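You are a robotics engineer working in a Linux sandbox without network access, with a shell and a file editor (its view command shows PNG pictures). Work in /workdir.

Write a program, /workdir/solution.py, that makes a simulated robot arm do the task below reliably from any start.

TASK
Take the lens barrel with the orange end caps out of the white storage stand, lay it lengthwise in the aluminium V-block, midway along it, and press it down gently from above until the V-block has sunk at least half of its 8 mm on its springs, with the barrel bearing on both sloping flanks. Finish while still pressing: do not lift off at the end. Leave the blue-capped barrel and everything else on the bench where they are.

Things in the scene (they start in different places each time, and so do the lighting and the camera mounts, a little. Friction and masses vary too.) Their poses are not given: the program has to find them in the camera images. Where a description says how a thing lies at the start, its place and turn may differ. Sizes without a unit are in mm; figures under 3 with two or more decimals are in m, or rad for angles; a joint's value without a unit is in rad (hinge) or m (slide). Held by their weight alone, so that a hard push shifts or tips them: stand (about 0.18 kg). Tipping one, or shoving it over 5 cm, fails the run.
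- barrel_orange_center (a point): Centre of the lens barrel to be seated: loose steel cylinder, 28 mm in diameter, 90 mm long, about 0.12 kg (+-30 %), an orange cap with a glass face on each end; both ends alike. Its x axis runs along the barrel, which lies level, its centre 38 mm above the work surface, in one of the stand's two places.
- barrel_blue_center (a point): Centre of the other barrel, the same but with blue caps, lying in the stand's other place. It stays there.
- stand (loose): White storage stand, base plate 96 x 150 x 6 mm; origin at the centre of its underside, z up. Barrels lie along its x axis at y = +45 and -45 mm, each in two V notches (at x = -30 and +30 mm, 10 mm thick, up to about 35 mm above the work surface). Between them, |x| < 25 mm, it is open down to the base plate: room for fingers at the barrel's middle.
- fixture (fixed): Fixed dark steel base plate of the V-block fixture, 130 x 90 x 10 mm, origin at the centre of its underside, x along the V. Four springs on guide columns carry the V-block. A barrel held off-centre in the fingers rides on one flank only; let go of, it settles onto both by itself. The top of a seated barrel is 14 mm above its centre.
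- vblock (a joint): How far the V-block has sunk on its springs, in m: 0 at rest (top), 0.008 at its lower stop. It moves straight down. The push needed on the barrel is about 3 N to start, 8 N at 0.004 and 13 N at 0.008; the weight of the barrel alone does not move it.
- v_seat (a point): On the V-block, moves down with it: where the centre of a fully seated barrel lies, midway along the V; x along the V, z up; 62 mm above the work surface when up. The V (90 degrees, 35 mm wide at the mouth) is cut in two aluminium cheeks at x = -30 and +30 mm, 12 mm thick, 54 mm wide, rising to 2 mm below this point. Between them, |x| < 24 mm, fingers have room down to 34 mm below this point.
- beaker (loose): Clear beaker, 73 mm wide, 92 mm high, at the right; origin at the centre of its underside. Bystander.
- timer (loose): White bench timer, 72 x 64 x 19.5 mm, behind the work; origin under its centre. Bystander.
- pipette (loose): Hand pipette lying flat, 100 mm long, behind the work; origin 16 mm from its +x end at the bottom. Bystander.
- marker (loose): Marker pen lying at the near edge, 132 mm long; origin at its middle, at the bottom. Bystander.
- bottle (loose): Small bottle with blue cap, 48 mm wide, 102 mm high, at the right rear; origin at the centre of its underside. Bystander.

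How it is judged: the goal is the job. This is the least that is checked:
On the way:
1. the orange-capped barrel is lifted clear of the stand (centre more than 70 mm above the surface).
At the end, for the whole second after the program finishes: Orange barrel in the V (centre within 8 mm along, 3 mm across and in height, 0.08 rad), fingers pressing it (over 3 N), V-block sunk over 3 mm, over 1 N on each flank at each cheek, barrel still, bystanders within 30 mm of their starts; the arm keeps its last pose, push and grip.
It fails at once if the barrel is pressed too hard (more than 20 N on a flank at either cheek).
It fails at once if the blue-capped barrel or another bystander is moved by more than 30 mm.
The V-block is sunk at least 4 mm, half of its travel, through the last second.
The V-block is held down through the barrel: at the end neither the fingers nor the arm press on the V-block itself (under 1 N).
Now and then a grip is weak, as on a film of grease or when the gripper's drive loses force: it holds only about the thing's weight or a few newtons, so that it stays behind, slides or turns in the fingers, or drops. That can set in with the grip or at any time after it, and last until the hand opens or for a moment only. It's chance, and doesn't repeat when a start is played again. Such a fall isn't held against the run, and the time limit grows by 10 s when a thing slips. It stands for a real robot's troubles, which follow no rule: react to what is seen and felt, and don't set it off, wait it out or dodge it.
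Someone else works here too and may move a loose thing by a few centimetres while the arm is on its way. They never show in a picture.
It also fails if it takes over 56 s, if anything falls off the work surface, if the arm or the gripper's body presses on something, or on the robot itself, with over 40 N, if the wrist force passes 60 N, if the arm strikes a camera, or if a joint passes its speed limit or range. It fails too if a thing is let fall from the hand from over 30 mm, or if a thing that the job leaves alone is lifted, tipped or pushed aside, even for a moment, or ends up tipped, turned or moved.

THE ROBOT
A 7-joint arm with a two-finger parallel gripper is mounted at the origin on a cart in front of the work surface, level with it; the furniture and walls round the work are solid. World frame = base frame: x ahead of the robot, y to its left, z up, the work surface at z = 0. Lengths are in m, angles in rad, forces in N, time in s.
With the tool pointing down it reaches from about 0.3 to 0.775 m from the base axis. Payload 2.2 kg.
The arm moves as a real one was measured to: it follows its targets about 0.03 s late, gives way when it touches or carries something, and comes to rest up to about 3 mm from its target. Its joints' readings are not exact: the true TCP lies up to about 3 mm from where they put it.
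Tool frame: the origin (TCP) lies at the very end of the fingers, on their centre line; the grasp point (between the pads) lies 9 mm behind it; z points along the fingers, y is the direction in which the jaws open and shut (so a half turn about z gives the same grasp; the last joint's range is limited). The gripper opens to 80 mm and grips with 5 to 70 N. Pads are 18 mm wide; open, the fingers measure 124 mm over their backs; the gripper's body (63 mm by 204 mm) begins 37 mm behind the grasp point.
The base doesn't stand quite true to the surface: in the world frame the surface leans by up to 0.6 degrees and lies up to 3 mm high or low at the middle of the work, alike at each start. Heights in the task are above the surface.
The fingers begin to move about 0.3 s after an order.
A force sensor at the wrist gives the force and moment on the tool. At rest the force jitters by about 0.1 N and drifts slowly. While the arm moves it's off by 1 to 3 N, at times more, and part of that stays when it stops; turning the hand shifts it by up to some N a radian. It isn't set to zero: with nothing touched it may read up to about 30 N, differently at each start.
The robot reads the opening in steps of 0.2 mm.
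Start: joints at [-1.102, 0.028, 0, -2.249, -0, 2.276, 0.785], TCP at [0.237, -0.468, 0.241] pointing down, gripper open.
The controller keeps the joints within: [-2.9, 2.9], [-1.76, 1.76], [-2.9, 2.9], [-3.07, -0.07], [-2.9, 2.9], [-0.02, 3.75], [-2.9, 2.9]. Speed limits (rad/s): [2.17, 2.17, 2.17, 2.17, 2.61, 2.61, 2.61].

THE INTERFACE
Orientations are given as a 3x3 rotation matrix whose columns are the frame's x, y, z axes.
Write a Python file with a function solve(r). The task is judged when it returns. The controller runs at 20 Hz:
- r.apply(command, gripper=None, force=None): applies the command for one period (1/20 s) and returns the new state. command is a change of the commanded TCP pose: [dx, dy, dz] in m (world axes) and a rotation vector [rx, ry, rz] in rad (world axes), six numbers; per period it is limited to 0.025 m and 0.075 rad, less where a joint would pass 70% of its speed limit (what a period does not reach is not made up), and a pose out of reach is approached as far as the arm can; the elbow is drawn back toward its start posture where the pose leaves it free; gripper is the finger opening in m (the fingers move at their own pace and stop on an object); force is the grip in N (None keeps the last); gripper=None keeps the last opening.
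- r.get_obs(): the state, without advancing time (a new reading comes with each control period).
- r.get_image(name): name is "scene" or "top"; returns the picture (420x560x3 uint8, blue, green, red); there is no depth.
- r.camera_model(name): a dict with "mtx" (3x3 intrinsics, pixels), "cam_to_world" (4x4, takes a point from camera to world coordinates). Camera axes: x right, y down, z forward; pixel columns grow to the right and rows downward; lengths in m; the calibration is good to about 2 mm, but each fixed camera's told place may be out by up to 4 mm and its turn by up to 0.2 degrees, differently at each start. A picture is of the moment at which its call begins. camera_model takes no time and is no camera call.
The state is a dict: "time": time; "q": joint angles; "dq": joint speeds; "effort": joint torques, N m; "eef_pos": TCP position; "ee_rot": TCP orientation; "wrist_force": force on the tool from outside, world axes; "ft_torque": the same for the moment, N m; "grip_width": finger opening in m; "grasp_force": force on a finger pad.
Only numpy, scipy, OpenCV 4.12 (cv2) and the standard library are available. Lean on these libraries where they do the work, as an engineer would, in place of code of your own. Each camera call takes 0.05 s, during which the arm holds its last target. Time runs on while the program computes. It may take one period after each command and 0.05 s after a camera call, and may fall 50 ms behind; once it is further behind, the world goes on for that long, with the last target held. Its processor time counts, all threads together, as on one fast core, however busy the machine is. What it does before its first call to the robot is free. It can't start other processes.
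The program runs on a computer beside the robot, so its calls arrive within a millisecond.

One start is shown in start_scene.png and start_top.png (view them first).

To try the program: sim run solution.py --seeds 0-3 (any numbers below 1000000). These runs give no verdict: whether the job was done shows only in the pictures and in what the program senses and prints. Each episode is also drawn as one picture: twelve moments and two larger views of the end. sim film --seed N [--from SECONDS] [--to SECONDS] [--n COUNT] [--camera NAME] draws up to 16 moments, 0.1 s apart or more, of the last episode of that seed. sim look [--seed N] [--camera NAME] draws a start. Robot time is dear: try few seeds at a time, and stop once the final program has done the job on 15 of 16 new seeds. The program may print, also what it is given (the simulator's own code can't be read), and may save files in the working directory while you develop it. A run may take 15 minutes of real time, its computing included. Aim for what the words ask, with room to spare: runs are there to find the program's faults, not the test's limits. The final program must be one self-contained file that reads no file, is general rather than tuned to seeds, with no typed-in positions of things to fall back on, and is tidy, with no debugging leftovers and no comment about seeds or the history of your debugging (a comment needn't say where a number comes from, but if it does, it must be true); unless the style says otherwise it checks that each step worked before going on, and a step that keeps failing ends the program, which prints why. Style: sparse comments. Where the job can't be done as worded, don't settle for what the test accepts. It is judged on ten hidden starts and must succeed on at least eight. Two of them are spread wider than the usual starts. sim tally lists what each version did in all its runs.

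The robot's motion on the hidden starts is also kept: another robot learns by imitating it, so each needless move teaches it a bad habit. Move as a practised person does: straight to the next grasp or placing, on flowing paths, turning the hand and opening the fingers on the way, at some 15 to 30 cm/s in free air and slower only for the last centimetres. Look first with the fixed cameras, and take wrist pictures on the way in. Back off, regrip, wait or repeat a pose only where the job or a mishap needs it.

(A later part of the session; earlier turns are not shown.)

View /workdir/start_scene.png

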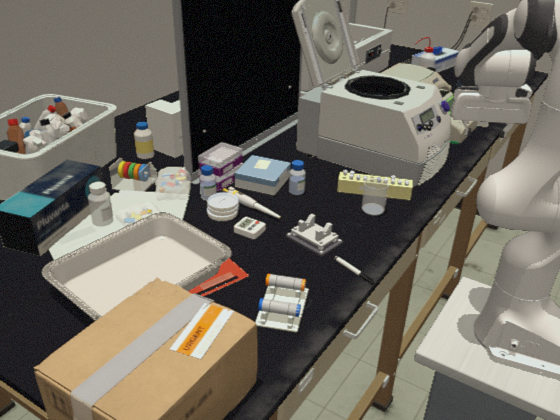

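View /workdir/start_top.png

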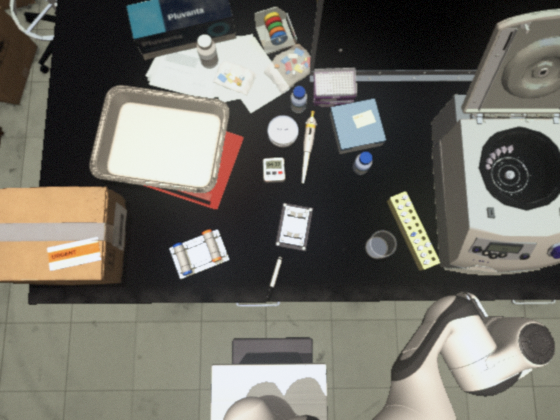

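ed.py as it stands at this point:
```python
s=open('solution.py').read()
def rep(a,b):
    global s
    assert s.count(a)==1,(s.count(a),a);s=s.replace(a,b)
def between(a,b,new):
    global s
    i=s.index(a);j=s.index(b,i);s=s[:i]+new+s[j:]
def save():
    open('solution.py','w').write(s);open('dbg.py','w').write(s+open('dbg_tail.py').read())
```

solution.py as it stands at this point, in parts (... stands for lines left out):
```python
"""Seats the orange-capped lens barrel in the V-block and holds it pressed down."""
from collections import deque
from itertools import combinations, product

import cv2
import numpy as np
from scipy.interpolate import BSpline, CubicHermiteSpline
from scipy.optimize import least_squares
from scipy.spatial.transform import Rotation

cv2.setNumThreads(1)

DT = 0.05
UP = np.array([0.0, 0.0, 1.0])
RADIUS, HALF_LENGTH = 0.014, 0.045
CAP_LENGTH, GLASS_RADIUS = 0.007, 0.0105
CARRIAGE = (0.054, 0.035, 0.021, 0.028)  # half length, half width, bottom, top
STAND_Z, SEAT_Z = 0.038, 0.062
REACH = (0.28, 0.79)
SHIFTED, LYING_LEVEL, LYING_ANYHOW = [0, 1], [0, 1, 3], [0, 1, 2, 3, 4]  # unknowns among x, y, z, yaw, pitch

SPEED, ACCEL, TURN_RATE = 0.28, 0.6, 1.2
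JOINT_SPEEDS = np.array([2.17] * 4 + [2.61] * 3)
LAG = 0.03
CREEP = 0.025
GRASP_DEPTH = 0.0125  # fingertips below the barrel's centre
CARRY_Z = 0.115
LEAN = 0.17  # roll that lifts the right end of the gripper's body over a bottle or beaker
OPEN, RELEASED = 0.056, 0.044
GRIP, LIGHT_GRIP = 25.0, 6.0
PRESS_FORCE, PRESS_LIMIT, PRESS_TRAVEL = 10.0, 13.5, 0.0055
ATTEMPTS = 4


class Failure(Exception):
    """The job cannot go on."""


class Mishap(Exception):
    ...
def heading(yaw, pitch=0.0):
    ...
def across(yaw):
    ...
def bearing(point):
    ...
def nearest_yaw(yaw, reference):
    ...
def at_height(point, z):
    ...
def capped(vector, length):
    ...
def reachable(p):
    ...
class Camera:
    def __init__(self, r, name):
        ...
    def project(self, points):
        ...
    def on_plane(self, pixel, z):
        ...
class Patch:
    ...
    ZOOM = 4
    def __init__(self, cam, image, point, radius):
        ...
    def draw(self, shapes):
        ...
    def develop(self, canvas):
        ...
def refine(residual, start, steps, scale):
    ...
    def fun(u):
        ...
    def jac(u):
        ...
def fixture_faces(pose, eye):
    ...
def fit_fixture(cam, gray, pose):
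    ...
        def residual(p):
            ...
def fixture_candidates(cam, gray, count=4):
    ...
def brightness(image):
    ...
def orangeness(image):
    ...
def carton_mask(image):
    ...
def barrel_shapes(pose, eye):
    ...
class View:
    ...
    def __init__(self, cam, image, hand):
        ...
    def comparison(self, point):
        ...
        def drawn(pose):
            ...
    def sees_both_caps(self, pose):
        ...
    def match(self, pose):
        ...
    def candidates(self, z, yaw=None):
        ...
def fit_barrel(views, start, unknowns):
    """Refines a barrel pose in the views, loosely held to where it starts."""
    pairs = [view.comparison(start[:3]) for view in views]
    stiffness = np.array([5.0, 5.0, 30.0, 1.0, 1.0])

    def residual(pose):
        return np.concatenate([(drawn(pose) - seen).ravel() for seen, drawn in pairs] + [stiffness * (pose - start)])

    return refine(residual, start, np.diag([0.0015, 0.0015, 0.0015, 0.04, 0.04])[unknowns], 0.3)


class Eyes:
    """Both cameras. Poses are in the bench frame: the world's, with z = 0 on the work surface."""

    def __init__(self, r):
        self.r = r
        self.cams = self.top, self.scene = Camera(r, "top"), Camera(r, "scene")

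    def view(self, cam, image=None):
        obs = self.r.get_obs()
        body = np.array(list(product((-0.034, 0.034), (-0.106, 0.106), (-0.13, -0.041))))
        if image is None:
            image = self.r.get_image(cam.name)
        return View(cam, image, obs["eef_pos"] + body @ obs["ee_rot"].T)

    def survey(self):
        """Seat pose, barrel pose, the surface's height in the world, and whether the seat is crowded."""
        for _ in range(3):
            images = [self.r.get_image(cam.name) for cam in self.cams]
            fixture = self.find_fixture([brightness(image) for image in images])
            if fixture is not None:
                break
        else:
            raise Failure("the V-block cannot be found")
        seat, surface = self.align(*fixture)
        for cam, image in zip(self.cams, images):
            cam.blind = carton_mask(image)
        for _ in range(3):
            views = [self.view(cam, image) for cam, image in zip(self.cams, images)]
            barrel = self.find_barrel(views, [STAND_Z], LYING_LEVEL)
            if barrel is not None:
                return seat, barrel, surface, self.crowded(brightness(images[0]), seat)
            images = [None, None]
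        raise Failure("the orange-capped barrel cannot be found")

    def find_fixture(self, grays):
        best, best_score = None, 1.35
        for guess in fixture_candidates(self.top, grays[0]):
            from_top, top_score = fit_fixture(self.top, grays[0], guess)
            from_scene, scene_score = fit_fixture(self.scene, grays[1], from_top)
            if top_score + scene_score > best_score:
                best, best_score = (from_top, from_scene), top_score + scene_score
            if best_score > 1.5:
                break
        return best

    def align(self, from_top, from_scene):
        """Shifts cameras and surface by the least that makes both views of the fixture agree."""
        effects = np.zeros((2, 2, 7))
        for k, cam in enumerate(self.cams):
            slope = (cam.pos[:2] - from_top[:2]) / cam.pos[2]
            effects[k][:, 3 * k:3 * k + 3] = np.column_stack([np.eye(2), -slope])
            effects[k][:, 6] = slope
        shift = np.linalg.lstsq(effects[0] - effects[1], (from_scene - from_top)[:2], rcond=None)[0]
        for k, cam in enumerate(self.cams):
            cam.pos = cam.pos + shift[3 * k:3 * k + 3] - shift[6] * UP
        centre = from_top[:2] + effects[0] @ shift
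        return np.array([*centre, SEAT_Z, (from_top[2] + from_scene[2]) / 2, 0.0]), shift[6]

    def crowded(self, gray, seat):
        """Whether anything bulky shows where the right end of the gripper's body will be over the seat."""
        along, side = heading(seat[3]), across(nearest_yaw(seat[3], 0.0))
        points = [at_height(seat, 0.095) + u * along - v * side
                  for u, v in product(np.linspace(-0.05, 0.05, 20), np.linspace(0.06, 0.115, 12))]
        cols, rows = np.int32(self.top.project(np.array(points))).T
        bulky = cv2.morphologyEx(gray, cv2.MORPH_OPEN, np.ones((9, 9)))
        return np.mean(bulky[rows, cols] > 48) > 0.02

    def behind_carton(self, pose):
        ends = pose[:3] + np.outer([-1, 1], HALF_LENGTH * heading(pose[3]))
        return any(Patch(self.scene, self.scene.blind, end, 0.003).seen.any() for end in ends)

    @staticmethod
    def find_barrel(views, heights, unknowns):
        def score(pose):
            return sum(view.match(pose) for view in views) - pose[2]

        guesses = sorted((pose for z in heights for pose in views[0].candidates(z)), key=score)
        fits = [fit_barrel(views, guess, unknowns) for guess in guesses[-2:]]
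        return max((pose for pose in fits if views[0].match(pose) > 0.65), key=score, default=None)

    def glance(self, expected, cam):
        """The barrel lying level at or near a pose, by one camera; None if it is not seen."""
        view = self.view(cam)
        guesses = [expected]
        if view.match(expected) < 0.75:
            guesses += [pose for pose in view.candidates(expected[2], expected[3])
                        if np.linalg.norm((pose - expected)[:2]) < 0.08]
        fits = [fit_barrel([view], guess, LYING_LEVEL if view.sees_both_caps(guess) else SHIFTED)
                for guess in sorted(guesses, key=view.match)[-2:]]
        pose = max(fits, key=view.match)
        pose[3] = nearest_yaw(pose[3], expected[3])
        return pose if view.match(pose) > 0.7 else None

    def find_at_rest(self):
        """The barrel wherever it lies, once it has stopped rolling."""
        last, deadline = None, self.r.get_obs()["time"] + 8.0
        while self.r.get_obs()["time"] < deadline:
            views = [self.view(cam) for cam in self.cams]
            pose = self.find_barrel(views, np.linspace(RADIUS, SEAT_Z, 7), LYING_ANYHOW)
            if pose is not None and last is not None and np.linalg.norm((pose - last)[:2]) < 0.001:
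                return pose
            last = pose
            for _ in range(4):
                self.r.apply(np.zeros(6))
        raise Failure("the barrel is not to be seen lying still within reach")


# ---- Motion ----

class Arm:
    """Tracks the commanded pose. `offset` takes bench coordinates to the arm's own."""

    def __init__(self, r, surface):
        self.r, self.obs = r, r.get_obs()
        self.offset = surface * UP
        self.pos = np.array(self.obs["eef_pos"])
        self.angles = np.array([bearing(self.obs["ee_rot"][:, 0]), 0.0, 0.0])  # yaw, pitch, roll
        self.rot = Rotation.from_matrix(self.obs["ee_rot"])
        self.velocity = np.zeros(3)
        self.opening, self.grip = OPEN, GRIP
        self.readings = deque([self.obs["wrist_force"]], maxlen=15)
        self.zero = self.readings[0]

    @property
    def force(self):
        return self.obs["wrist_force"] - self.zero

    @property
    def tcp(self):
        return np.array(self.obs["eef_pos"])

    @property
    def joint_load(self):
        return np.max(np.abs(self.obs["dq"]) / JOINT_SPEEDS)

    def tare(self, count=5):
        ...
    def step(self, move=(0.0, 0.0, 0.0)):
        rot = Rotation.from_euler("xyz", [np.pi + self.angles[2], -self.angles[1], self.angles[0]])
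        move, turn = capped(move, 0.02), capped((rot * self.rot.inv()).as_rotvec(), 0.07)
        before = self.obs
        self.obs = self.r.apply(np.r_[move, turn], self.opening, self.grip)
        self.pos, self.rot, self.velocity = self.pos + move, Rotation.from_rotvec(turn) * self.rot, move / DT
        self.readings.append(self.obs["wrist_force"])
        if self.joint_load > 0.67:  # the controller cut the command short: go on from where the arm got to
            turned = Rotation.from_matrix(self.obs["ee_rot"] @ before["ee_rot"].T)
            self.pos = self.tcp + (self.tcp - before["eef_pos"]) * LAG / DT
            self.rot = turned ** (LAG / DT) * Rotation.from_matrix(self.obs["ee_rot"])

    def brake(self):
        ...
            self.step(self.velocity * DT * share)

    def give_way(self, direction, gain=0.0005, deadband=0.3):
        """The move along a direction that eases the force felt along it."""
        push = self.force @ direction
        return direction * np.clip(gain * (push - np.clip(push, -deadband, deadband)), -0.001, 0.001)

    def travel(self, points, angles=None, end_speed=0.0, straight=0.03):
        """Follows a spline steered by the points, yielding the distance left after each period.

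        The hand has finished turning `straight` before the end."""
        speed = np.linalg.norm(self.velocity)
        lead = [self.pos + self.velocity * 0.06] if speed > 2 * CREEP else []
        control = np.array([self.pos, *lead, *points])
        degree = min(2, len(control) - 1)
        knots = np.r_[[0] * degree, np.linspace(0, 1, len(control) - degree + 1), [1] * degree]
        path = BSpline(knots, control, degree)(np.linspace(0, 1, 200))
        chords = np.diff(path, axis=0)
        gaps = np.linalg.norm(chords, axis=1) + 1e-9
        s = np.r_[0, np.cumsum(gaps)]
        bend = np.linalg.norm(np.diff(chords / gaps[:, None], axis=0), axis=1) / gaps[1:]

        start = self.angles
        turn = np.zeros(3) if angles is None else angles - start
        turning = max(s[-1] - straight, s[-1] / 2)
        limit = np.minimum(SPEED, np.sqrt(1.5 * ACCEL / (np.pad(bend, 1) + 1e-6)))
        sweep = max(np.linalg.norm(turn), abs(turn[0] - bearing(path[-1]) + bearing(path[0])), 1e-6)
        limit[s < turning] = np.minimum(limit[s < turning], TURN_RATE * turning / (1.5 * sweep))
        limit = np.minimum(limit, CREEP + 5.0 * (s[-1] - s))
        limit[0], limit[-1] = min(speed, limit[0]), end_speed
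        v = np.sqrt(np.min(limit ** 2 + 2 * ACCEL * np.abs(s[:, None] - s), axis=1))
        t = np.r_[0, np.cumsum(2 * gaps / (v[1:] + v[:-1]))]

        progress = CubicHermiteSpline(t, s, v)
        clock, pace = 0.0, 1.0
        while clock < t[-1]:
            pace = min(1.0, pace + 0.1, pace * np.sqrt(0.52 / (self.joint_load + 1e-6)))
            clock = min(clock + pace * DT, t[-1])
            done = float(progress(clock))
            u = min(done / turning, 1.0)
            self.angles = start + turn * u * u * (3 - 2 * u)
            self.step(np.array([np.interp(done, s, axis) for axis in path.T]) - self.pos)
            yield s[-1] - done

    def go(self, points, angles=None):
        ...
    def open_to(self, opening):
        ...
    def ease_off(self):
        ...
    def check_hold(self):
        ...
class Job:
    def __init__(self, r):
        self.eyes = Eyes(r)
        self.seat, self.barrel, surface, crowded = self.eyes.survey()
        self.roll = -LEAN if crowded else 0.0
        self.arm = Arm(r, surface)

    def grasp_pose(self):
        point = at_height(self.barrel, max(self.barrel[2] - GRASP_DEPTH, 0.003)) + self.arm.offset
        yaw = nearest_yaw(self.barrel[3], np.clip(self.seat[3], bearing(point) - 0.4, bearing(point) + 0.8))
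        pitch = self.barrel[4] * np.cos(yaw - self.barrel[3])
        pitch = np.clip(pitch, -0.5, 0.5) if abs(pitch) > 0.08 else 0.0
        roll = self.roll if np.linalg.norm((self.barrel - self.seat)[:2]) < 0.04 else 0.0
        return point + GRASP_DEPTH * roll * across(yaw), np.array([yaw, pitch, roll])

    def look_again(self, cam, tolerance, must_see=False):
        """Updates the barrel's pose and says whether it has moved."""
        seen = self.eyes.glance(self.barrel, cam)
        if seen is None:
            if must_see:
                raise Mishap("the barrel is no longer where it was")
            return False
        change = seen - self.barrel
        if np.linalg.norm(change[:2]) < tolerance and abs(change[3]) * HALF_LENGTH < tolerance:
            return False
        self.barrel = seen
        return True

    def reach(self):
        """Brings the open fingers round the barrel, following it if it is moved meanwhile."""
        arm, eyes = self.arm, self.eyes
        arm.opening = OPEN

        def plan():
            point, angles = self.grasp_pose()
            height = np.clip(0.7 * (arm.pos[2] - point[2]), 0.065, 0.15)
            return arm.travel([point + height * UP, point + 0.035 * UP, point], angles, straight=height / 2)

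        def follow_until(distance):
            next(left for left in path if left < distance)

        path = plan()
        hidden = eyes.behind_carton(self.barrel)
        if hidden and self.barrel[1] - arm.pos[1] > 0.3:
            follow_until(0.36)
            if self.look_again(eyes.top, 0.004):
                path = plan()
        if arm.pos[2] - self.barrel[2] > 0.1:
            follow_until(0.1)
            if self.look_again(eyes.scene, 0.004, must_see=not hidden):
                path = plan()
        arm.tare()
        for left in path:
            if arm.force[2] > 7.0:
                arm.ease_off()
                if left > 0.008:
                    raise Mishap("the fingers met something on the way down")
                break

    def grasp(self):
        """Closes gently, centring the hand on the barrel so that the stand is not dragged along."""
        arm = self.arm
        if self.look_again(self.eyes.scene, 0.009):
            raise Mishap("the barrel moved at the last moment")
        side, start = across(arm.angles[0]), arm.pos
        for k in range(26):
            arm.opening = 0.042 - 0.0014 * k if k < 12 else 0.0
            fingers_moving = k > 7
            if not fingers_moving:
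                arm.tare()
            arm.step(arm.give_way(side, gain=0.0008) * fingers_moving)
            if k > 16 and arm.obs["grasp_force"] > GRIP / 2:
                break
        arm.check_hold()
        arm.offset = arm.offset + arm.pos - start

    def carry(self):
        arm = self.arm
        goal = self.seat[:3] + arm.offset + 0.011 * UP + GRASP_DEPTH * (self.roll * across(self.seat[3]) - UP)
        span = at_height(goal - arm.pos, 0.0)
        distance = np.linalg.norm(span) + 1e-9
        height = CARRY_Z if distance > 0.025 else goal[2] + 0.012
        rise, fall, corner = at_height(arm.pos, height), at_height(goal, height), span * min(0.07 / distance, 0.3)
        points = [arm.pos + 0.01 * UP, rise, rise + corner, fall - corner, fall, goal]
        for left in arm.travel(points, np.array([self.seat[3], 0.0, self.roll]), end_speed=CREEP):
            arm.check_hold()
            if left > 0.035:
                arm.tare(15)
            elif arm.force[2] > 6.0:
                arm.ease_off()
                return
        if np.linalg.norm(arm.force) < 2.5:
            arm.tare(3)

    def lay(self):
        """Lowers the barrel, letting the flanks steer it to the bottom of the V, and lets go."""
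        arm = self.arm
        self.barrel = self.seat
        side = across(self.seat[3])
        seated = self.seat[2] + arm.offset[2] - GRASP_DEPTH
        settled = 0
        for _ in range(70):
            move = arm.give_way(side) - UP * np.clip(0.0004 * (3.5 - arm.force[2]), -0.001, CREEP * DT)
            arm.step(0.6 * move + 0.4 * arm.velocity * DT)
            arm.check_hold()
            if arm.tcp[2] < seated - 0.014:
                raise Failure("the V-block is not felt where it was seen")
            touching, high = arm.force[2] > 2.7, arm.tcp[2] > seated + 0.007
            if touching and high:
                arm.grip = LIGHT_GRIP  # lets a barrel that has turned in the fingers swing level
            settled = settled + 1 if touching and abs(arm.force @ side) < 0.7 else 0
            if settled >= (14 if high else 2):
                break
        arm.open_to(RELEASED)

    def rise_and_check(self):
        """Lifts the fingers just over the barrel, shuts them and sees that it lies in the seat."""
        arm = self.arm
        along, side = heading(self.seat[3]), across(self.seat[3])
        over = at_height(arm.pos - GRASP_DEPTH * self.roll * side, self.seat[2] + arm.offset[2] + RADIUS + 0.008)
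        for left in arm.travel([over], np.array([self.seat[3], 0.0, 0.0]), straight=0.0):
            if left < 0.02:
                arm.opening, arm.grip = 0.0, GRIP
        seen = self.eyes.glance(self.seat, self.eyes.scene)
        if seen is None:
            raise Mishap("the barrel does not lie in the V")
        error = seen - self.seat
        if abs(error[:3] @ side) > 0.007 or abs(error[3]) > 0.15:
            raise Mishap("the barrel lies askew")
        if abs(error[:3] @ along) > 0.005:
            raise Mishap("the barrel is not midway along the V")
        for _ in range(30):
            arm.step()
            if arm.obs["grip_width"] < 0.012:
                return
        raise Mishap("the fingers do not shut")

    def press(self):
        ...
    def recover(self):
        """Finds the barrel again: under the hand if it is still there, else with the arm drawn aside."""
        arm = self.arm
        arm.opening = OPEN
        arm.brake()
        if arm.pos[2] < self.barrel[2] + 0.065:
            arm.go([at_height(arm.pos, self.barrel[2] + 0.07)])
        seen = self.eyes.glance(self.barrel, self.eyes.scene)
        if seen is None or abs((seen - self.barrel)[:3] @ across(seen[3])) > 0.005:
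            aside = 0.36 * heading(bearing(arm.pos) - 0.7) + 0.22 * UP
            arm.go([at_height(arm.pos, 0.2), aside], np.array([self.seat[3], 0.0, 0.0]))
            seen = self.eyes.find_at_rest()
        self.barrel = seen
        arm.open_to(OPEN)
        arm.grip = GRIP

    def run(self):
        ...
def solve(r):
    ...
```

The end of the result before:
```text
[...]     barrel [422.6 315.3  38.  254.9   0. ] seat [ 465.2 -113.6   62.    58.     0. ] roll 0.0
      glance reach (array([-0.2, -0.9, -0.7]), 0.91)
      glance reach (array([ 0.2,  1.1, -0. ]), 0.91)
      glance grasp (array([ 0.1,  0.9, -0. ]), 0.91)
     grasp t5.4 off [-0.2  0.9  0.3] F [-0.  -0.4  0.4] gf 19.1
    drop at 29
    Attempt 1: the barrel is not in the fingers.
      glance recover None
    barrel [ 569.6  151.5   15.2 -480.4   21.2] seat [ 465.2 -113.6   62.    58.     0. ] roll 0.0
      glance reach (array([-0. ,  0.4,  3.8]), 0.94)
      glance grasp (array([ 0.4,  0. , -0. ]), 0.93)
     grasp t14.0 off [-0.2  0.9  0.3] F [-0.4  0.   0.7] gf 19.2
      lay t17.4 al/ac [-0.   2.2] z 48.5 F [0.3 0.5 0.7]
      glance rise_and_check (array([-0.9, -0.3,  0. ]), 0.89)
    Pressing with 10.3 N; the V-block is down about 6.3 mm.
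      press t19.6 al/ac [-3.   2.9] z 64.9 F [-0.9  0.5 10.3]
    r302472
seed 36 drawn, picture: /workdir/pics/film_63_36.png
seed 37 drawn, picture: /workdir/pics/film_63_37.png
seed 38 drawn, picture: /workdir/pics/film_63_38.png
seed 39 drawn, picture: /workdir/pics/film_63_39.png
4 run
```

```bash
cd /workdir; cat > t7.py <<'E'
import pickle,numpy as np,cv2,sys
np.set_printoptions(precision=1,suppress=True,linewidth=200)
T=[]
for f in sys.argv[1:]:
    d=pickle.load(open(f'data/{f}.pkl','rb'))
    P=[p for p in d['pics'] if p[0]=='recover'];t=[p for p in P if p[1]=='top']
    if not t: P=d['pics'];t=[P[-2]]
    k=[id(p) for p in P].index(id(t[-1]))
    T.append(cv2.resize(np.hstack([P[k][3][140:320,110:420],P[k+1][3][170:350,190:420]]),None,fx=3,fy=3,interpolation=cv2.INTER_CUBIC))
    f0=d['log'][0][2]['wrist_force']
    for t,c,o in d['log']:
        if np.linalg.norm(o['wrist_force']-f0)>9 and t!='press':print(f,t,round(o['time'],2),c[:3]*1e3,o['eef_pos']*1e3,o['wrist_force']-f0)
cv2.imwrite('t.png',np.vstack(T))
E
python3 t7.py r315367 r283966 r296255
```

View /workdir/t.png

View /workdir/pics/film_63_37.png

```text
r315367 reach 3.82 [ 0.   0.  -6.2] [479.9 335.6 114.4] [-16.2 -19.9  42.1]
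r315367 reach 8.52 [ 1.6  4.7 -6.5] [479.7 337.8 114.2] [ 0.1 -1.4 11.2]
r315367 reach 8.57 [ 0.7  2.3 -6.3] [483.3 342.  113.6] [-6.6 -6.6 24.1]
r315367 reach 8.67 [ 0.1  0.3 -6.5] [484.3 343.  113.4] [-7.7 -6.7 30.9]
r315367 reach 13.67 [ 1.6  4.8 -6.6] [481.9 339.1 113.8] [-3.9 -6.3 21.2]
r315367 reach 13.72 [ 0.8  2.3 -6.4] [484.8 342.8 113.4] [-6.8 -8.3 29.2]
r315367 reach 13.82 [ 0.1  0.3 -6.6] [485.6 343.7 113.1] [-9.3 -9.8 38.1]
r315367 reach 18.52 [ 1.5  4.5 -6.6] [481.4 339.  113.9] [-3.9 -5.8 21.2]
r315367 reach 18.57 [ 0.7  2.1 -6.4] [484.4 342.6 113.5] [-5.8 -7.2 26.9]
r315367 reach 18.67 [ 0.1  0.2 -6.7] [485.1 343.4 113.2] [-8.7 -8.3 36.1]
r296255 reach 11.26 [ 0.   0.  -8.9] [473.8 -31.1  44.6] [-3.3 -2.9 23.9]
r296255 reach 11.31 [ 0.   0.  12.7] [476.4 -33.6  45.3] [ 0.8 -3.8  8.4]
r296255 reach 12.71 [ 0.  -0.  -6.9] [472.8 -32.8  29. ] [-30.1  -9.4 118.3]
r296255 reach 14.31 [ 0.   0.  -5.5] [474.8 -31.5  29.4] [-7.7 -0.3 34.9]
```

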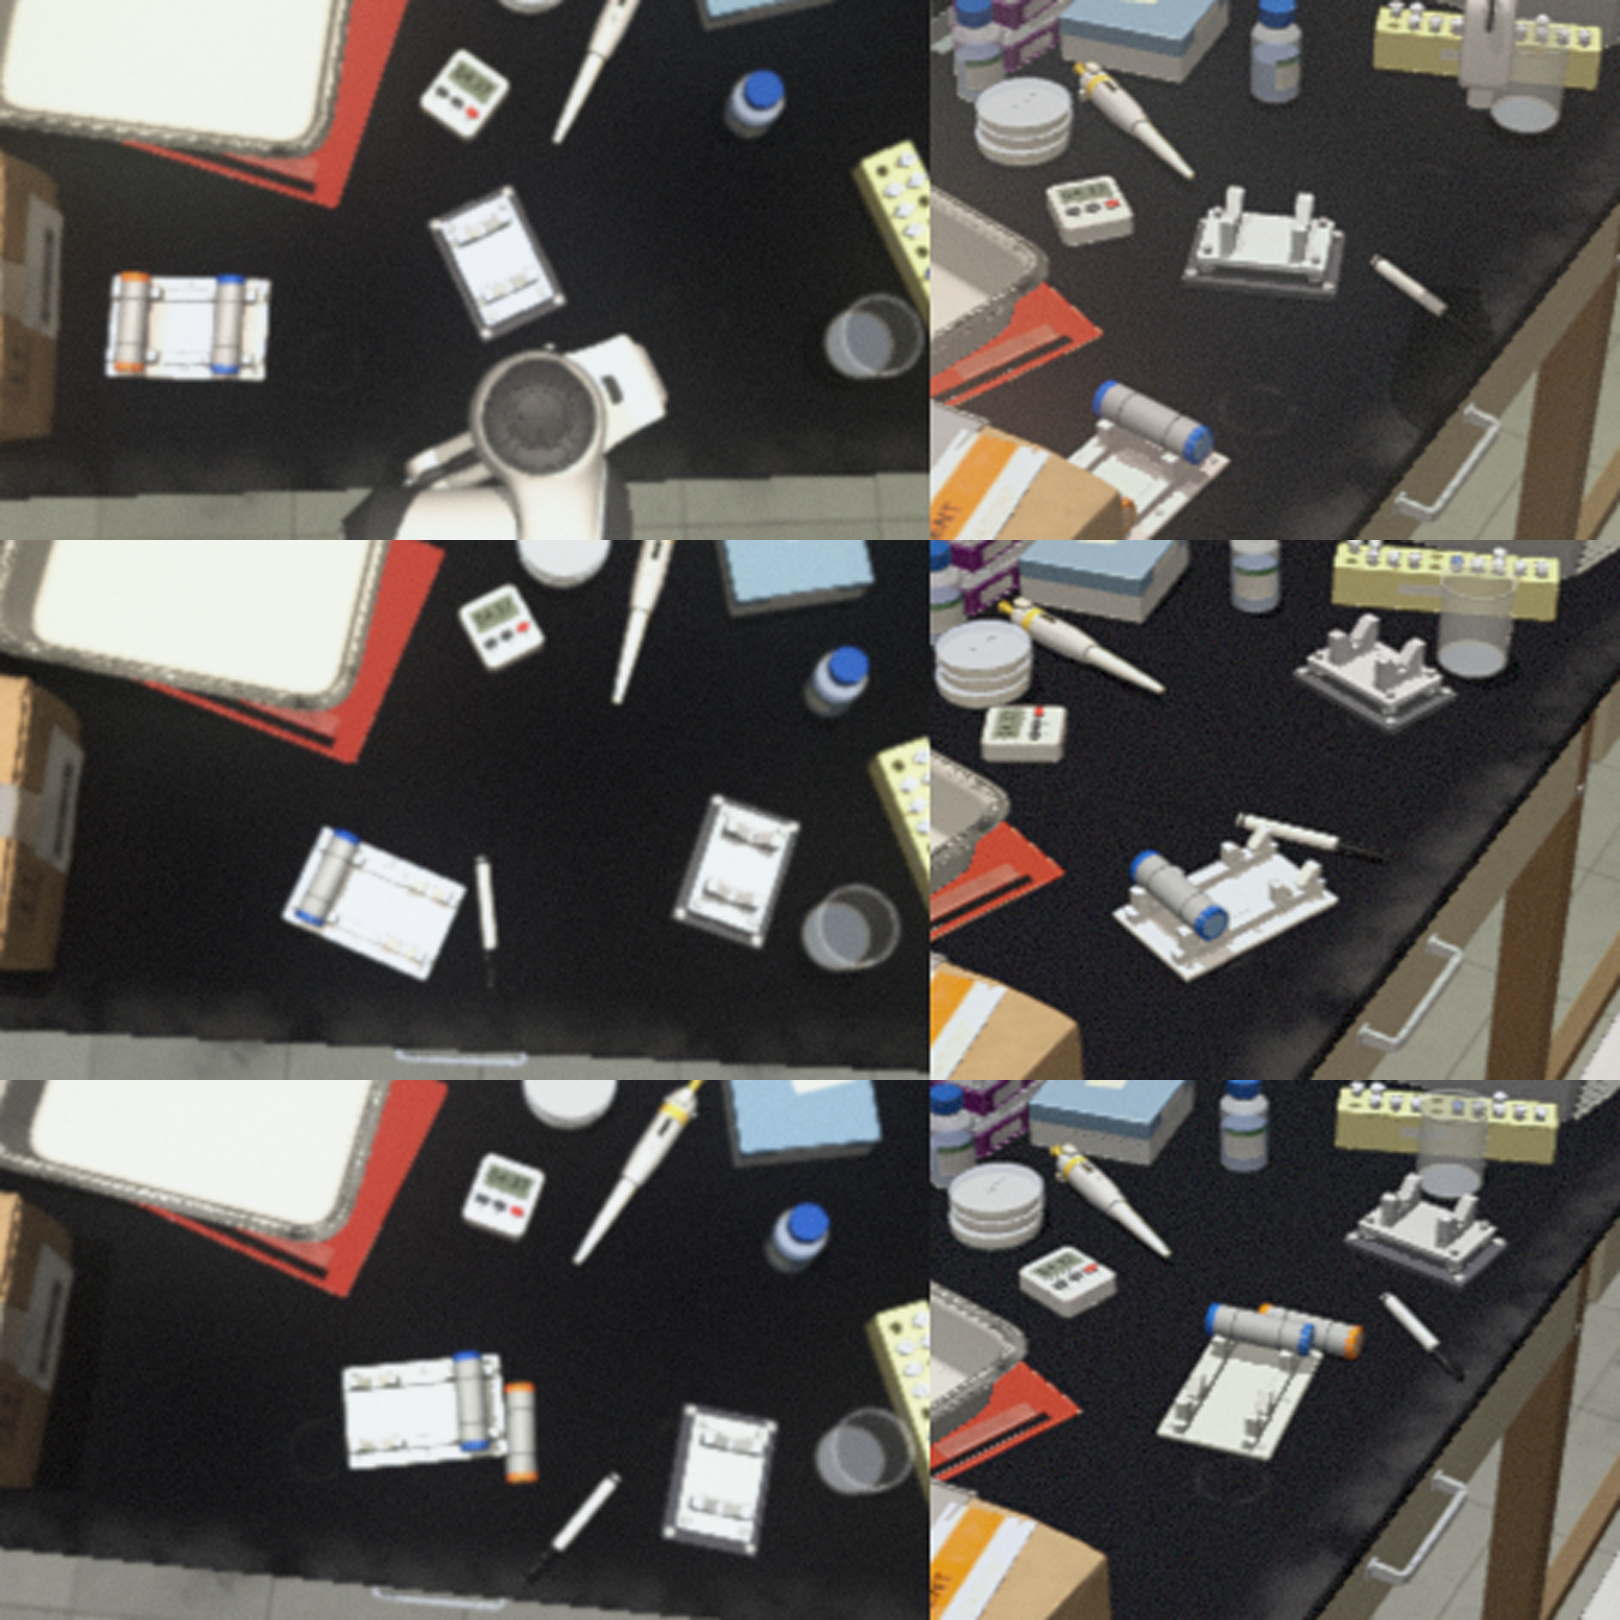

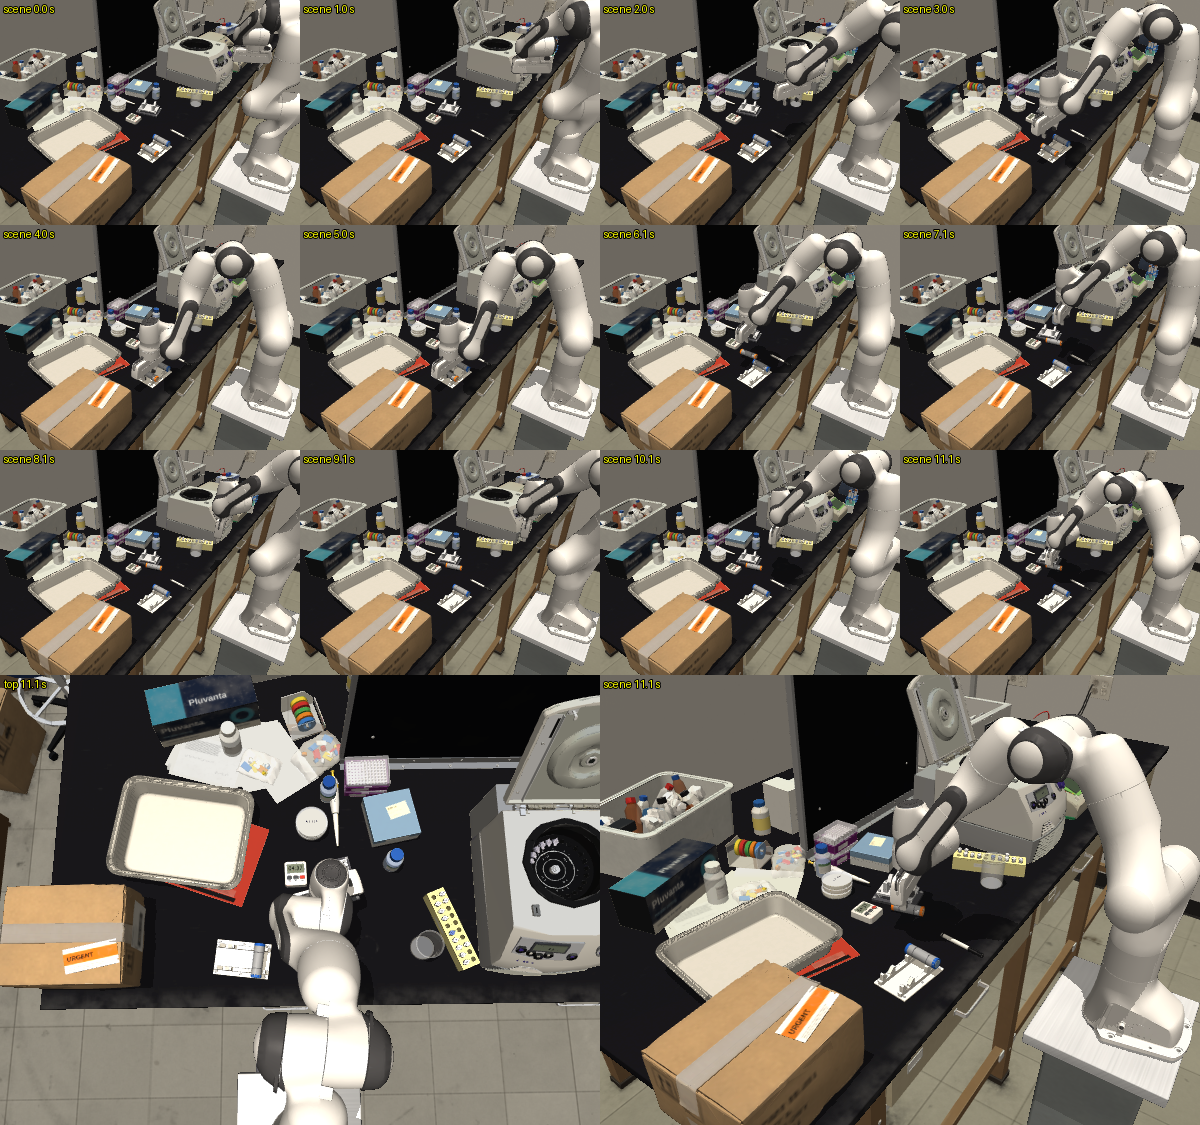

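```bash
cd /workdir; grep -c "class Grasp" solution.py; cp solution.py s_bak.py; python3 - <<'E'
from ed import *
rep("from scipy.spatial.transform","from scipy.spatial import ConvexHull\nfrom scipy.spatial.transform")
rep("CREEP = 0.025","CREEP, WARY = 0.025, 0.05")
rep("OPEN, RELEASED = 0.056, 0.044","OPEN, NARROW, RELEASED = 0.056, 0.038, 0.044")
rep("""        self.cams = self.top, self.scene = Camera(r, "top"), Camera(r, "scene")
""","""        self.cams = self.top, self.scene = Camera(r, "top"), Camera(r, "scene")
        self.overview = None
""")
rep('''"""Seat pose, barrel pose, the surface's height in the world, and whether the seat is crowded."""''','''"""The seat's pose, the barrel's pose and the height of the surface in the world."""''')
rep("return seat, barrel, surface, self.crowded(brightness(images[0]), seat)","return seat, barrel, surface")
rep("        seat, surface = self.align(*fixture)\n","        self.overview = images[0]\n        seat, surface = self.align(*fixture)\n")
rep("def crowded(self, gray, seat)","def crowded(self, seat)")
rep("cv2.morphologyEx(gray, cv2.MORPH_OPEN, np.ones((9, 9)))","cv2.morphologyEx(brightness(self.overview), cv2.MORPH_OPEN, np.ones((9, 9)))")
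rep("    def behind_carton",'''    def carton_solids(self):
        """The carton as a tall prism on its outline in the top view."""
        hsv = cv2.cvtColor(cv2.medianBlur(self.overview, 3), cv2.COLOR_BGR2HSV)
        brown = cv2.morphologyEx(cv2.inRange(hsv, (9, 90, 35), (19, 190, 255)), cv2.MORPH_OPEN, np.ones((5, 5)))
        brown = cv2.morphologyEx(brown, cv2.MORPH_CLOSE, np.ones((27, 27)))
        outlines = cv2.findContours(brown, cv2.RETR_EXTERNAL, cv2.CHAIN_APPROX_SIMPLE)[0]
        return [solid([at_height(self.top.on_plane(pixel, 0.0), z)
                       for pixel in cv2.convexHull(outline)[:, 0] for z in (-0.1, 0.3)])
                for outline in outlines if cv2.contourArea(outline) > 3000]

    def blue_side(self, barrel):
        """The direction from the orange-capped barrel to the blue-capped one."""
        blueness = cv2.subtract(self.overview[..., 0], self.overview[..., 2]) > 60
        return max(across(barrel[3]), -across(barrel[3]),
                   key=lambda side: Patch(self.top, blueness, barrel[:3] + 0.09 * side, 0.055).seen.sum())

    def behind_carton''')
rep("def find_at_rest(self):","def find_at_rest(self, heights, unknowns):")
rep("np.linspace(RADIUS, SEAT_Z, 7), LYING_ANYHOW)","heights, unknowns)")
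rep("# ---- Motion ----",'''# ---- Room for the hand ----

def solid(points):
    return ConvexHull(points).equations


def block(centre, yaw, half_length, half_width, top):
    return solid([at_height(centre, z) + u * half_length * heading(yaw) + v * half_width * across(yaw)
                  for u, v, z in product((-1, 1), (-1, 1), (-0.1, top))])


def fixture_solids(seat):
    centre, yaw = seat[:3], seat[3]
    cheeks = [block(centre + x * heading(yaw), yaw, 0.006, 0.027, SEAT_Z - 0.002) for x in (-0.03, 0.03)]
    return cheeks + [block(centre, yaw, 0.065, 0.045, 0.01), block(centre, yaw, *CARRIAGE[:2], CARRIAGE[3])]


def stand_solids(barrel, blue_side):
    """The stand and the blue-capped barrel, given the orange-capped one lying in its place."""
    yaw = barrel[3]
    side = across(yaw) * np.sign(across(yaw) @ blue_side)
    blue = barrel + np.r_[0.09 * side, 0.0, 0.0]
    notches = [block(place[:3] + x * heading(yaw), yaw, 0.005, 0.024, 0.035)
               for place in (barrel, blue) for x in (-0.03, 0.03)]
    return notches + [block(barrel[:3] + 0.045 * side, yaw, 0.048, 0.075, 0.006),
                      solid(np.vstack([points for points, _ in barrel_shapes(blue, UP)]))]


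def tool_rotation(angles):
    yaw, pitch, roll = angles
    return Rotation.from_euler("xyz", [np.pi + roll, -pitch, yaw])


@lru_cache
def hand_points(opening):
    """Points on the fingers and under the gripper's body, in the tool frame."""
    fingers = [(u, side * (opening / 2 + v), -w) for w, thick in ((0.0, 0.008), (0.015, 0.013), (0.03, 0.022))
               for u, v, side in product((-0.009, 0.0, 0.009), (0.0, thick), (-1, 1))]
    body = [(u * (0.0315 if abs(v) < 0.07 else 0.02), v, -0.046)
            for u, v in product((-1, 0, 1), np.linspace(-0.102, 0.102, 21))]
    return np.array(fingers + body)


@dataclass
class Grasp:
    roll: float = 0.0
    shift: float = 0.0  # along the barrel, from its middle
    depth: float = GRASP_DEPTH
    opening: float = OPEN

    def tcp(self, centre, angles):
        return centre + tool_rotation(angles).apply([self.shift, 0.0, self.depth])

    def awkwardness(self):
        return (0.008 * abs(self.roll) + 0.15 * abs(self.shift)
                + 0.5 * (GRASP_DEPTH - self.depth) + 0.05 * (OPEN - self.opening))


def choose_grasp(centre, yaw, pitch, solids, usual):
    """The usual grasp if it has room, else the plainest one with most room; also returns the room."""
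    planes, starts = np.vstack(solids), np.cumsum([0] + [len(s) for s in solids[:-1]])

    def room(grasp):
        rot = tool_rotation([yaw, pitch, grasp.roll])
        points = centre + rot.apply(hand_points(grasp.opening) + [grasp.shift, 0.0, grasp.depth])
        if points[:, 2].min() < 0.0:
            return -1.0
        return min(np.maximum.reduceat(planes[:, :3] @ points.T + planes[:, 3:], starts).min(), AMPLE_ROOM)

    best = usual
    if room(usual) < AMPLE_ROOM:
        options = product((0.0, 0.08, -0.08, 0.14, -0.14, 0.18, -0.18, 0.21, -0.21, 0.24, -0.24),
                          (0.0, 0.01, -0.01), (GRASP_DEPTH, GRASP_DEPTH - 0.002), (OPEN, NARROW))
        best = max((Grasp(*option) for option in options), key=lambda grasp: room(grasp) - grasp.awkwardness())
    if room(best) < LEAST_ROOM:
        raise Failure("the hand has no room to take the barrel without pushing something else aside")
    return best, room(best)


# ---- Motion ----''')
rep("from itertools","from dataclasses import dataclass\nfrom functools import lru_cache\nfrom itertools")
rep("ATTEMPTS = 4","AMPLE_ROOM, LEAST_ROOM = 0.008, -0.002  # the hand's model has square corners, the hand rounded ones\nATTEMPTS = 4")
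rep("""        rot = Rotation.from_euler("xyz", [np.pi + self.angles[2], -self.angles[1], self.angles[0]])
""","""        rot = tool_rotation(self.angles)
""")
rep("end_speed=0.0, straight=0.03):","end_speed=0.0, straight=0.03, wary=0.0):")
rep("The hand has finished turning `straight` before the end.","The hand has finished turning `straight` before the end, and goes slowly for the last `wary`.")
rep("        limit[0], limit[-1] =","        limit = np.minimum(limit, WARY + 5.0 * np.maximum(s[-1] - s - wary, 0.0))\n        limit[0], limit[-1] =")
rep("""    @property
    def joint_load""","""    @property
    def backward(self):
        return self.rot.apply(-UP)

    @property
    def joint_load""")
between("        self.seat, self.barrel, surface, crowded","    def look_again",'''        self.seat, self.barrel, surface = self.eyes.survey()
        self.roll = -LEAN if self.eyes.crowded(self.seat) else 0.0
        self.fixed_solids = fixture_solids(self.seat) + self.eyes.carton_solids()
        self.blue_side = self.eyes.blue_side(self.barrel)
        self.taken_from = None
        self.hold = Grasp()
        self.arm = Arm(r, surface)

    def approach(self):
        """Chooses a grasp on the barrel as last seen, and returns the way to it, ending along the fingers."""
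        arm, centre = self.arm, self.barrel[:3]
        yaw = nearest_yaw(self.barrel[3], np.clip(self.seat[3], bearing(centre) - 0.4, bearing(centre) + 0.8))
        pitch = self.barrel[4] * np.cos(yaw - self.barrel[3])
        pitch = np.clip(pitch, -0.5, 0.5) if abs(pitch) > 0.08 else 0.0
        centre = at_height(centre, max(centre[2], RADIUS))
        stand = stand_solids(self.barrel if self.taken_from is None else self.taken_from, self.blue_side)
        usual = Grasp(self.roll if np.linalg.norm(centre - self.seat[:3]) < 0.03 else 0.0)
        self.hold, room = choose_grasp(centre, yaw, pitch, self.fixed_solids + stand, usual)

        angles = np.array([yaw, pitch, self.hold.roll])
        point, back = self.hold.tcp(centre + arm.offset, angles), tool_rotation(angles).apply(-UP)
        height = np.clip(0.7 * (arm.pos[2] - point[2]), 0.065, 0.15)
        wary = 0.0 if room >= AMPLE_ROOM else max(0.055 - point[2], 0.02)
        arm.opening = self.hold.opening
        return arm.travel([point + height * back, point + 0.035 * back, point], angles, straight=height / 2, wary=wary)

''')
between("        arm.opening = OPEN\n\n        def plan","        def follow_until","\n")
import ed; ed.s=ed.s.replace("path = plan()","path = self.approach()")
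rep("arm.opening = 0.042 - 0.0014 * k if","arm.opening = min(self.hold.opening, 0.042 - 0.0014 * k) if")
rep("""        arm.check_hold()
        arm.offset = arm.offset + arm.pos - start
""","""        arm.check_hold()
        arm.offset = arm.offset + arm.pos - start
        if self.taken_from is None:
            self.taken_from = self.barrel
""")
between("        goal = self.seat[:3] + arm.offset + 0.011","            arm.check_hold()",'''        angles = np.array([self.seat[3], 0.0, self.roll])
        goal = self.hold.tcp(self.seat[:3] + arm.offset + 0.011 * UP, angles)
        height = CARRY_Z if np.linalg.norm((goal - arm.pos)[:2]) > 0.025 else goal[2] + 0.012
        rise, fall = arm.pos + arm.backward * (height - arm.pos[2]) / arm.backward[2], at_height(goal, height)
        corner = capped(0.3 * (fall - rise), 0.07)
        points = [arm.pos + 0.01 * arm.backward, rise, rise + corner, fall - corner, fall, goal]
        for left in arm.travel(points, angles, end_speed=CREEP):
''')
rep("seated = self.seat[2] + arm.offset[2] - GRASP_DEPTH","seated = self.seat[2] + arm.offset[2] - self.hold.depth")
rep("""        over = at_height(arm.pos - GRASP_DEPTH * self.roll * side, self.seat[2] + arm.offset[2] + RADIUS + 0.008)
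""","""        middle = arm.pos - self.hold.tcp(np.zeros(3), arm.angles)
        over = at_height(middle, self.seat[2] + arm.offset[2] + RADIUS + 0.008)
""")
rep("""        arm.opening = OPEN
        arm.brake()""","""        arm.opening = self.hold.opening
        arm.brake()""")
rep("arm.go([at_height(arm.pos, self.barrel[2] + 0.07)])","arm.go([arm.pos + arm.backward * (self.barrel[2] + 0.07 - arm.pos[2])])")
rep("""            seen = self.eyes.find_at_rest()
""","""            seen = self.eyes.find_at_rest(np.linspace(RADIUS, SEAT_Z, 7), LYING_ANYHOW)
            if self.eyes.behind_carton(seen):  # one view gives no height
                in_stand = self.taken_from is None or np.linalg.norm((seen - self.taken_from)[:2]) < 0.015
                seen = self.eyes.find_at_rest([STAND_Z if in_stand else RADIUS], LYING_LEVEL)
""")
rep("arm.open_to(OPEN)","arm.open_to(self.hold.opening)")
save()
E
cat > t8.py <<'E'
import pickle,numpy as np,cv2,time,glob
import solution
from solution import *
np.set_printoptions(precision=1,suppress=True,linewidth=200)
solution.LEAST_ROOM=-1
for f in sorted(glob.glob('data/r*.pkl')):
    d=pickle.load(open(f,'rb'))
    class R:
        def camera_model(s,n): return d[n+'_m']
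        def get_obs(s): return d['pics'][0][2]
        def get_image(s,n): return d['pics'][n=='scene'][3]
    j=Job(R());C=j.fixed_solids[4:]
    ys=np.arange(.2,.6,.001);face=[ys[np.argmax((np.c_[ys*0+x,ys,ys*0+.1,ys*0+1]@C[0].T).max(1)<0)] for x in(.40,.48,.56)]
    t=time.process_time();g,room=choose_grasp(j.barrel[:3],nearest_yaw(j.barrel[3],0),0,j.fixed_solids+stand_solids(j.barrel,j.blue_side),Grasp());t=time.process_time()-t;j.approach()
    print(f[5:12],len(C),np.array(face)*1e3,j.barrel[[0,1,3]]*1e3,'%+d'%np.sign(j.blue_side[1]),'' if g==Grasp() else g,'%.1f %.3fs'%(room*1e3,t))
E
OMP_NUM_THREADS=1 python3 t8.py
```

```text
0
r280789 1 [422. 426. 433.] [395.1 263.9 615.4] -1  8.0 0.002s
r283284 1 [427. 426. 431.] [544.8 -37.9 143.3] +1  8.0 0.002s
r283473 1 [427. 428. 431.] [ 459.   268.2 -556.9] -1  8.0 0.002s
r283966 2 [424. 425. 432.] [ 434.2   81.5 -360.6] +1  8.0 0.002s
r285860 2 [428. 428. 431.] [500.1 227.6 140.5] -1  8.0 0.002s
r288400 2 [425. 427. 430.] [419.7 151.8 111.1] +1  8.0 0.002s
r288498 1 [426. 424. 425.] [404.5 213.3 308.1] -1  8.0 0.002s
r289486 2 [425. 427. 431.] [ 462.2  275.9 -113.7] -1  8.0 0.002s
r289808 1 [430. 430. 432.] [434.  147.3 -60.1] +1  8.0 0.002s
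r291776 2 [423. 423. 427.] [ 499.6  307.3 -638.7] -1  8.0 0.002s
r292191 1 [428. 436. 457.] [ 516.6  217.1 -508.4] -1  8.0 0.002s
r293521 1 [430. 430. 439.] [ 428.   136.1 -326.3] -1  8.0 0.002s
r293905 2 [432. 434. 441.] [507.9 175.9 135.1] -1  8.0 0.002s
r295106 1 [426. 427. 433.] [ 464.6   33.7 -407.4] +1  8.0 0.002s
r295543 1 [431. 425. 437.] [493.4 -36.5   7.6] +1  8.0 0.002s
r296255 2 [430. 432. 450.] [481.5 107.4 191.7] -1  8.0 0.002s
r296672 1 [423. 421. 425.] [ 439.6  236.3 -138.7] +1  8.0 0.002s
r298155 2 [426. 432. 453.] [411.8 266.9 433.1] -1  8.0 0.002s
r298436 2 [430. 431. 437.] [ 514.6  176.6 -281.2] +1  8.0 0.002s
r300581 1 [425. 425. 428.] [ 463.3  115.9 -515.2] +1  8.0 0.002s
r301917 1 [427. 426. 431.] [490.5 116.2 -50. ] -1  8.0 0.002s
r302472 2 [422. 422. 425.] [422.6 315.3 254.9] -1 Grasp(roll=0.14, shift=0.0, depth=0.0125, opening=0.056) 7.0 0.012s
r306955 1 [436. 437. 441.] [433.9 271.  216.1] -1  8.0 0.002s
r308224 1 [473. 473. 475.] [499.2  99.9 382. ] -1  8.0 0.002s
r311604 1 [427. 428. 430.] [553.   81.7  34.9] -1  8.0 0.002s
r311891 1 [425. 424. 427.] [ 466.6  225.5 -232.8] +1  8.0 0.002s
r312083 1 [437. 439. 461.] [526.9  31.7 412.1] +1  8.0 0.002s
Traceback (most recent call last):
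  File "/workdir/t8.py", line 13, in <module>
    ys=np.arange(.2,.6,.001);face=[ys[np.argmax((np.c_[ys*0+x,ys,ys*0+.1,ys*0+1]@C[0].T).max(1)<0)] for x in(.40,.48,.56)]
                                                                                 ~^^^
IndexError: list index out of range
```

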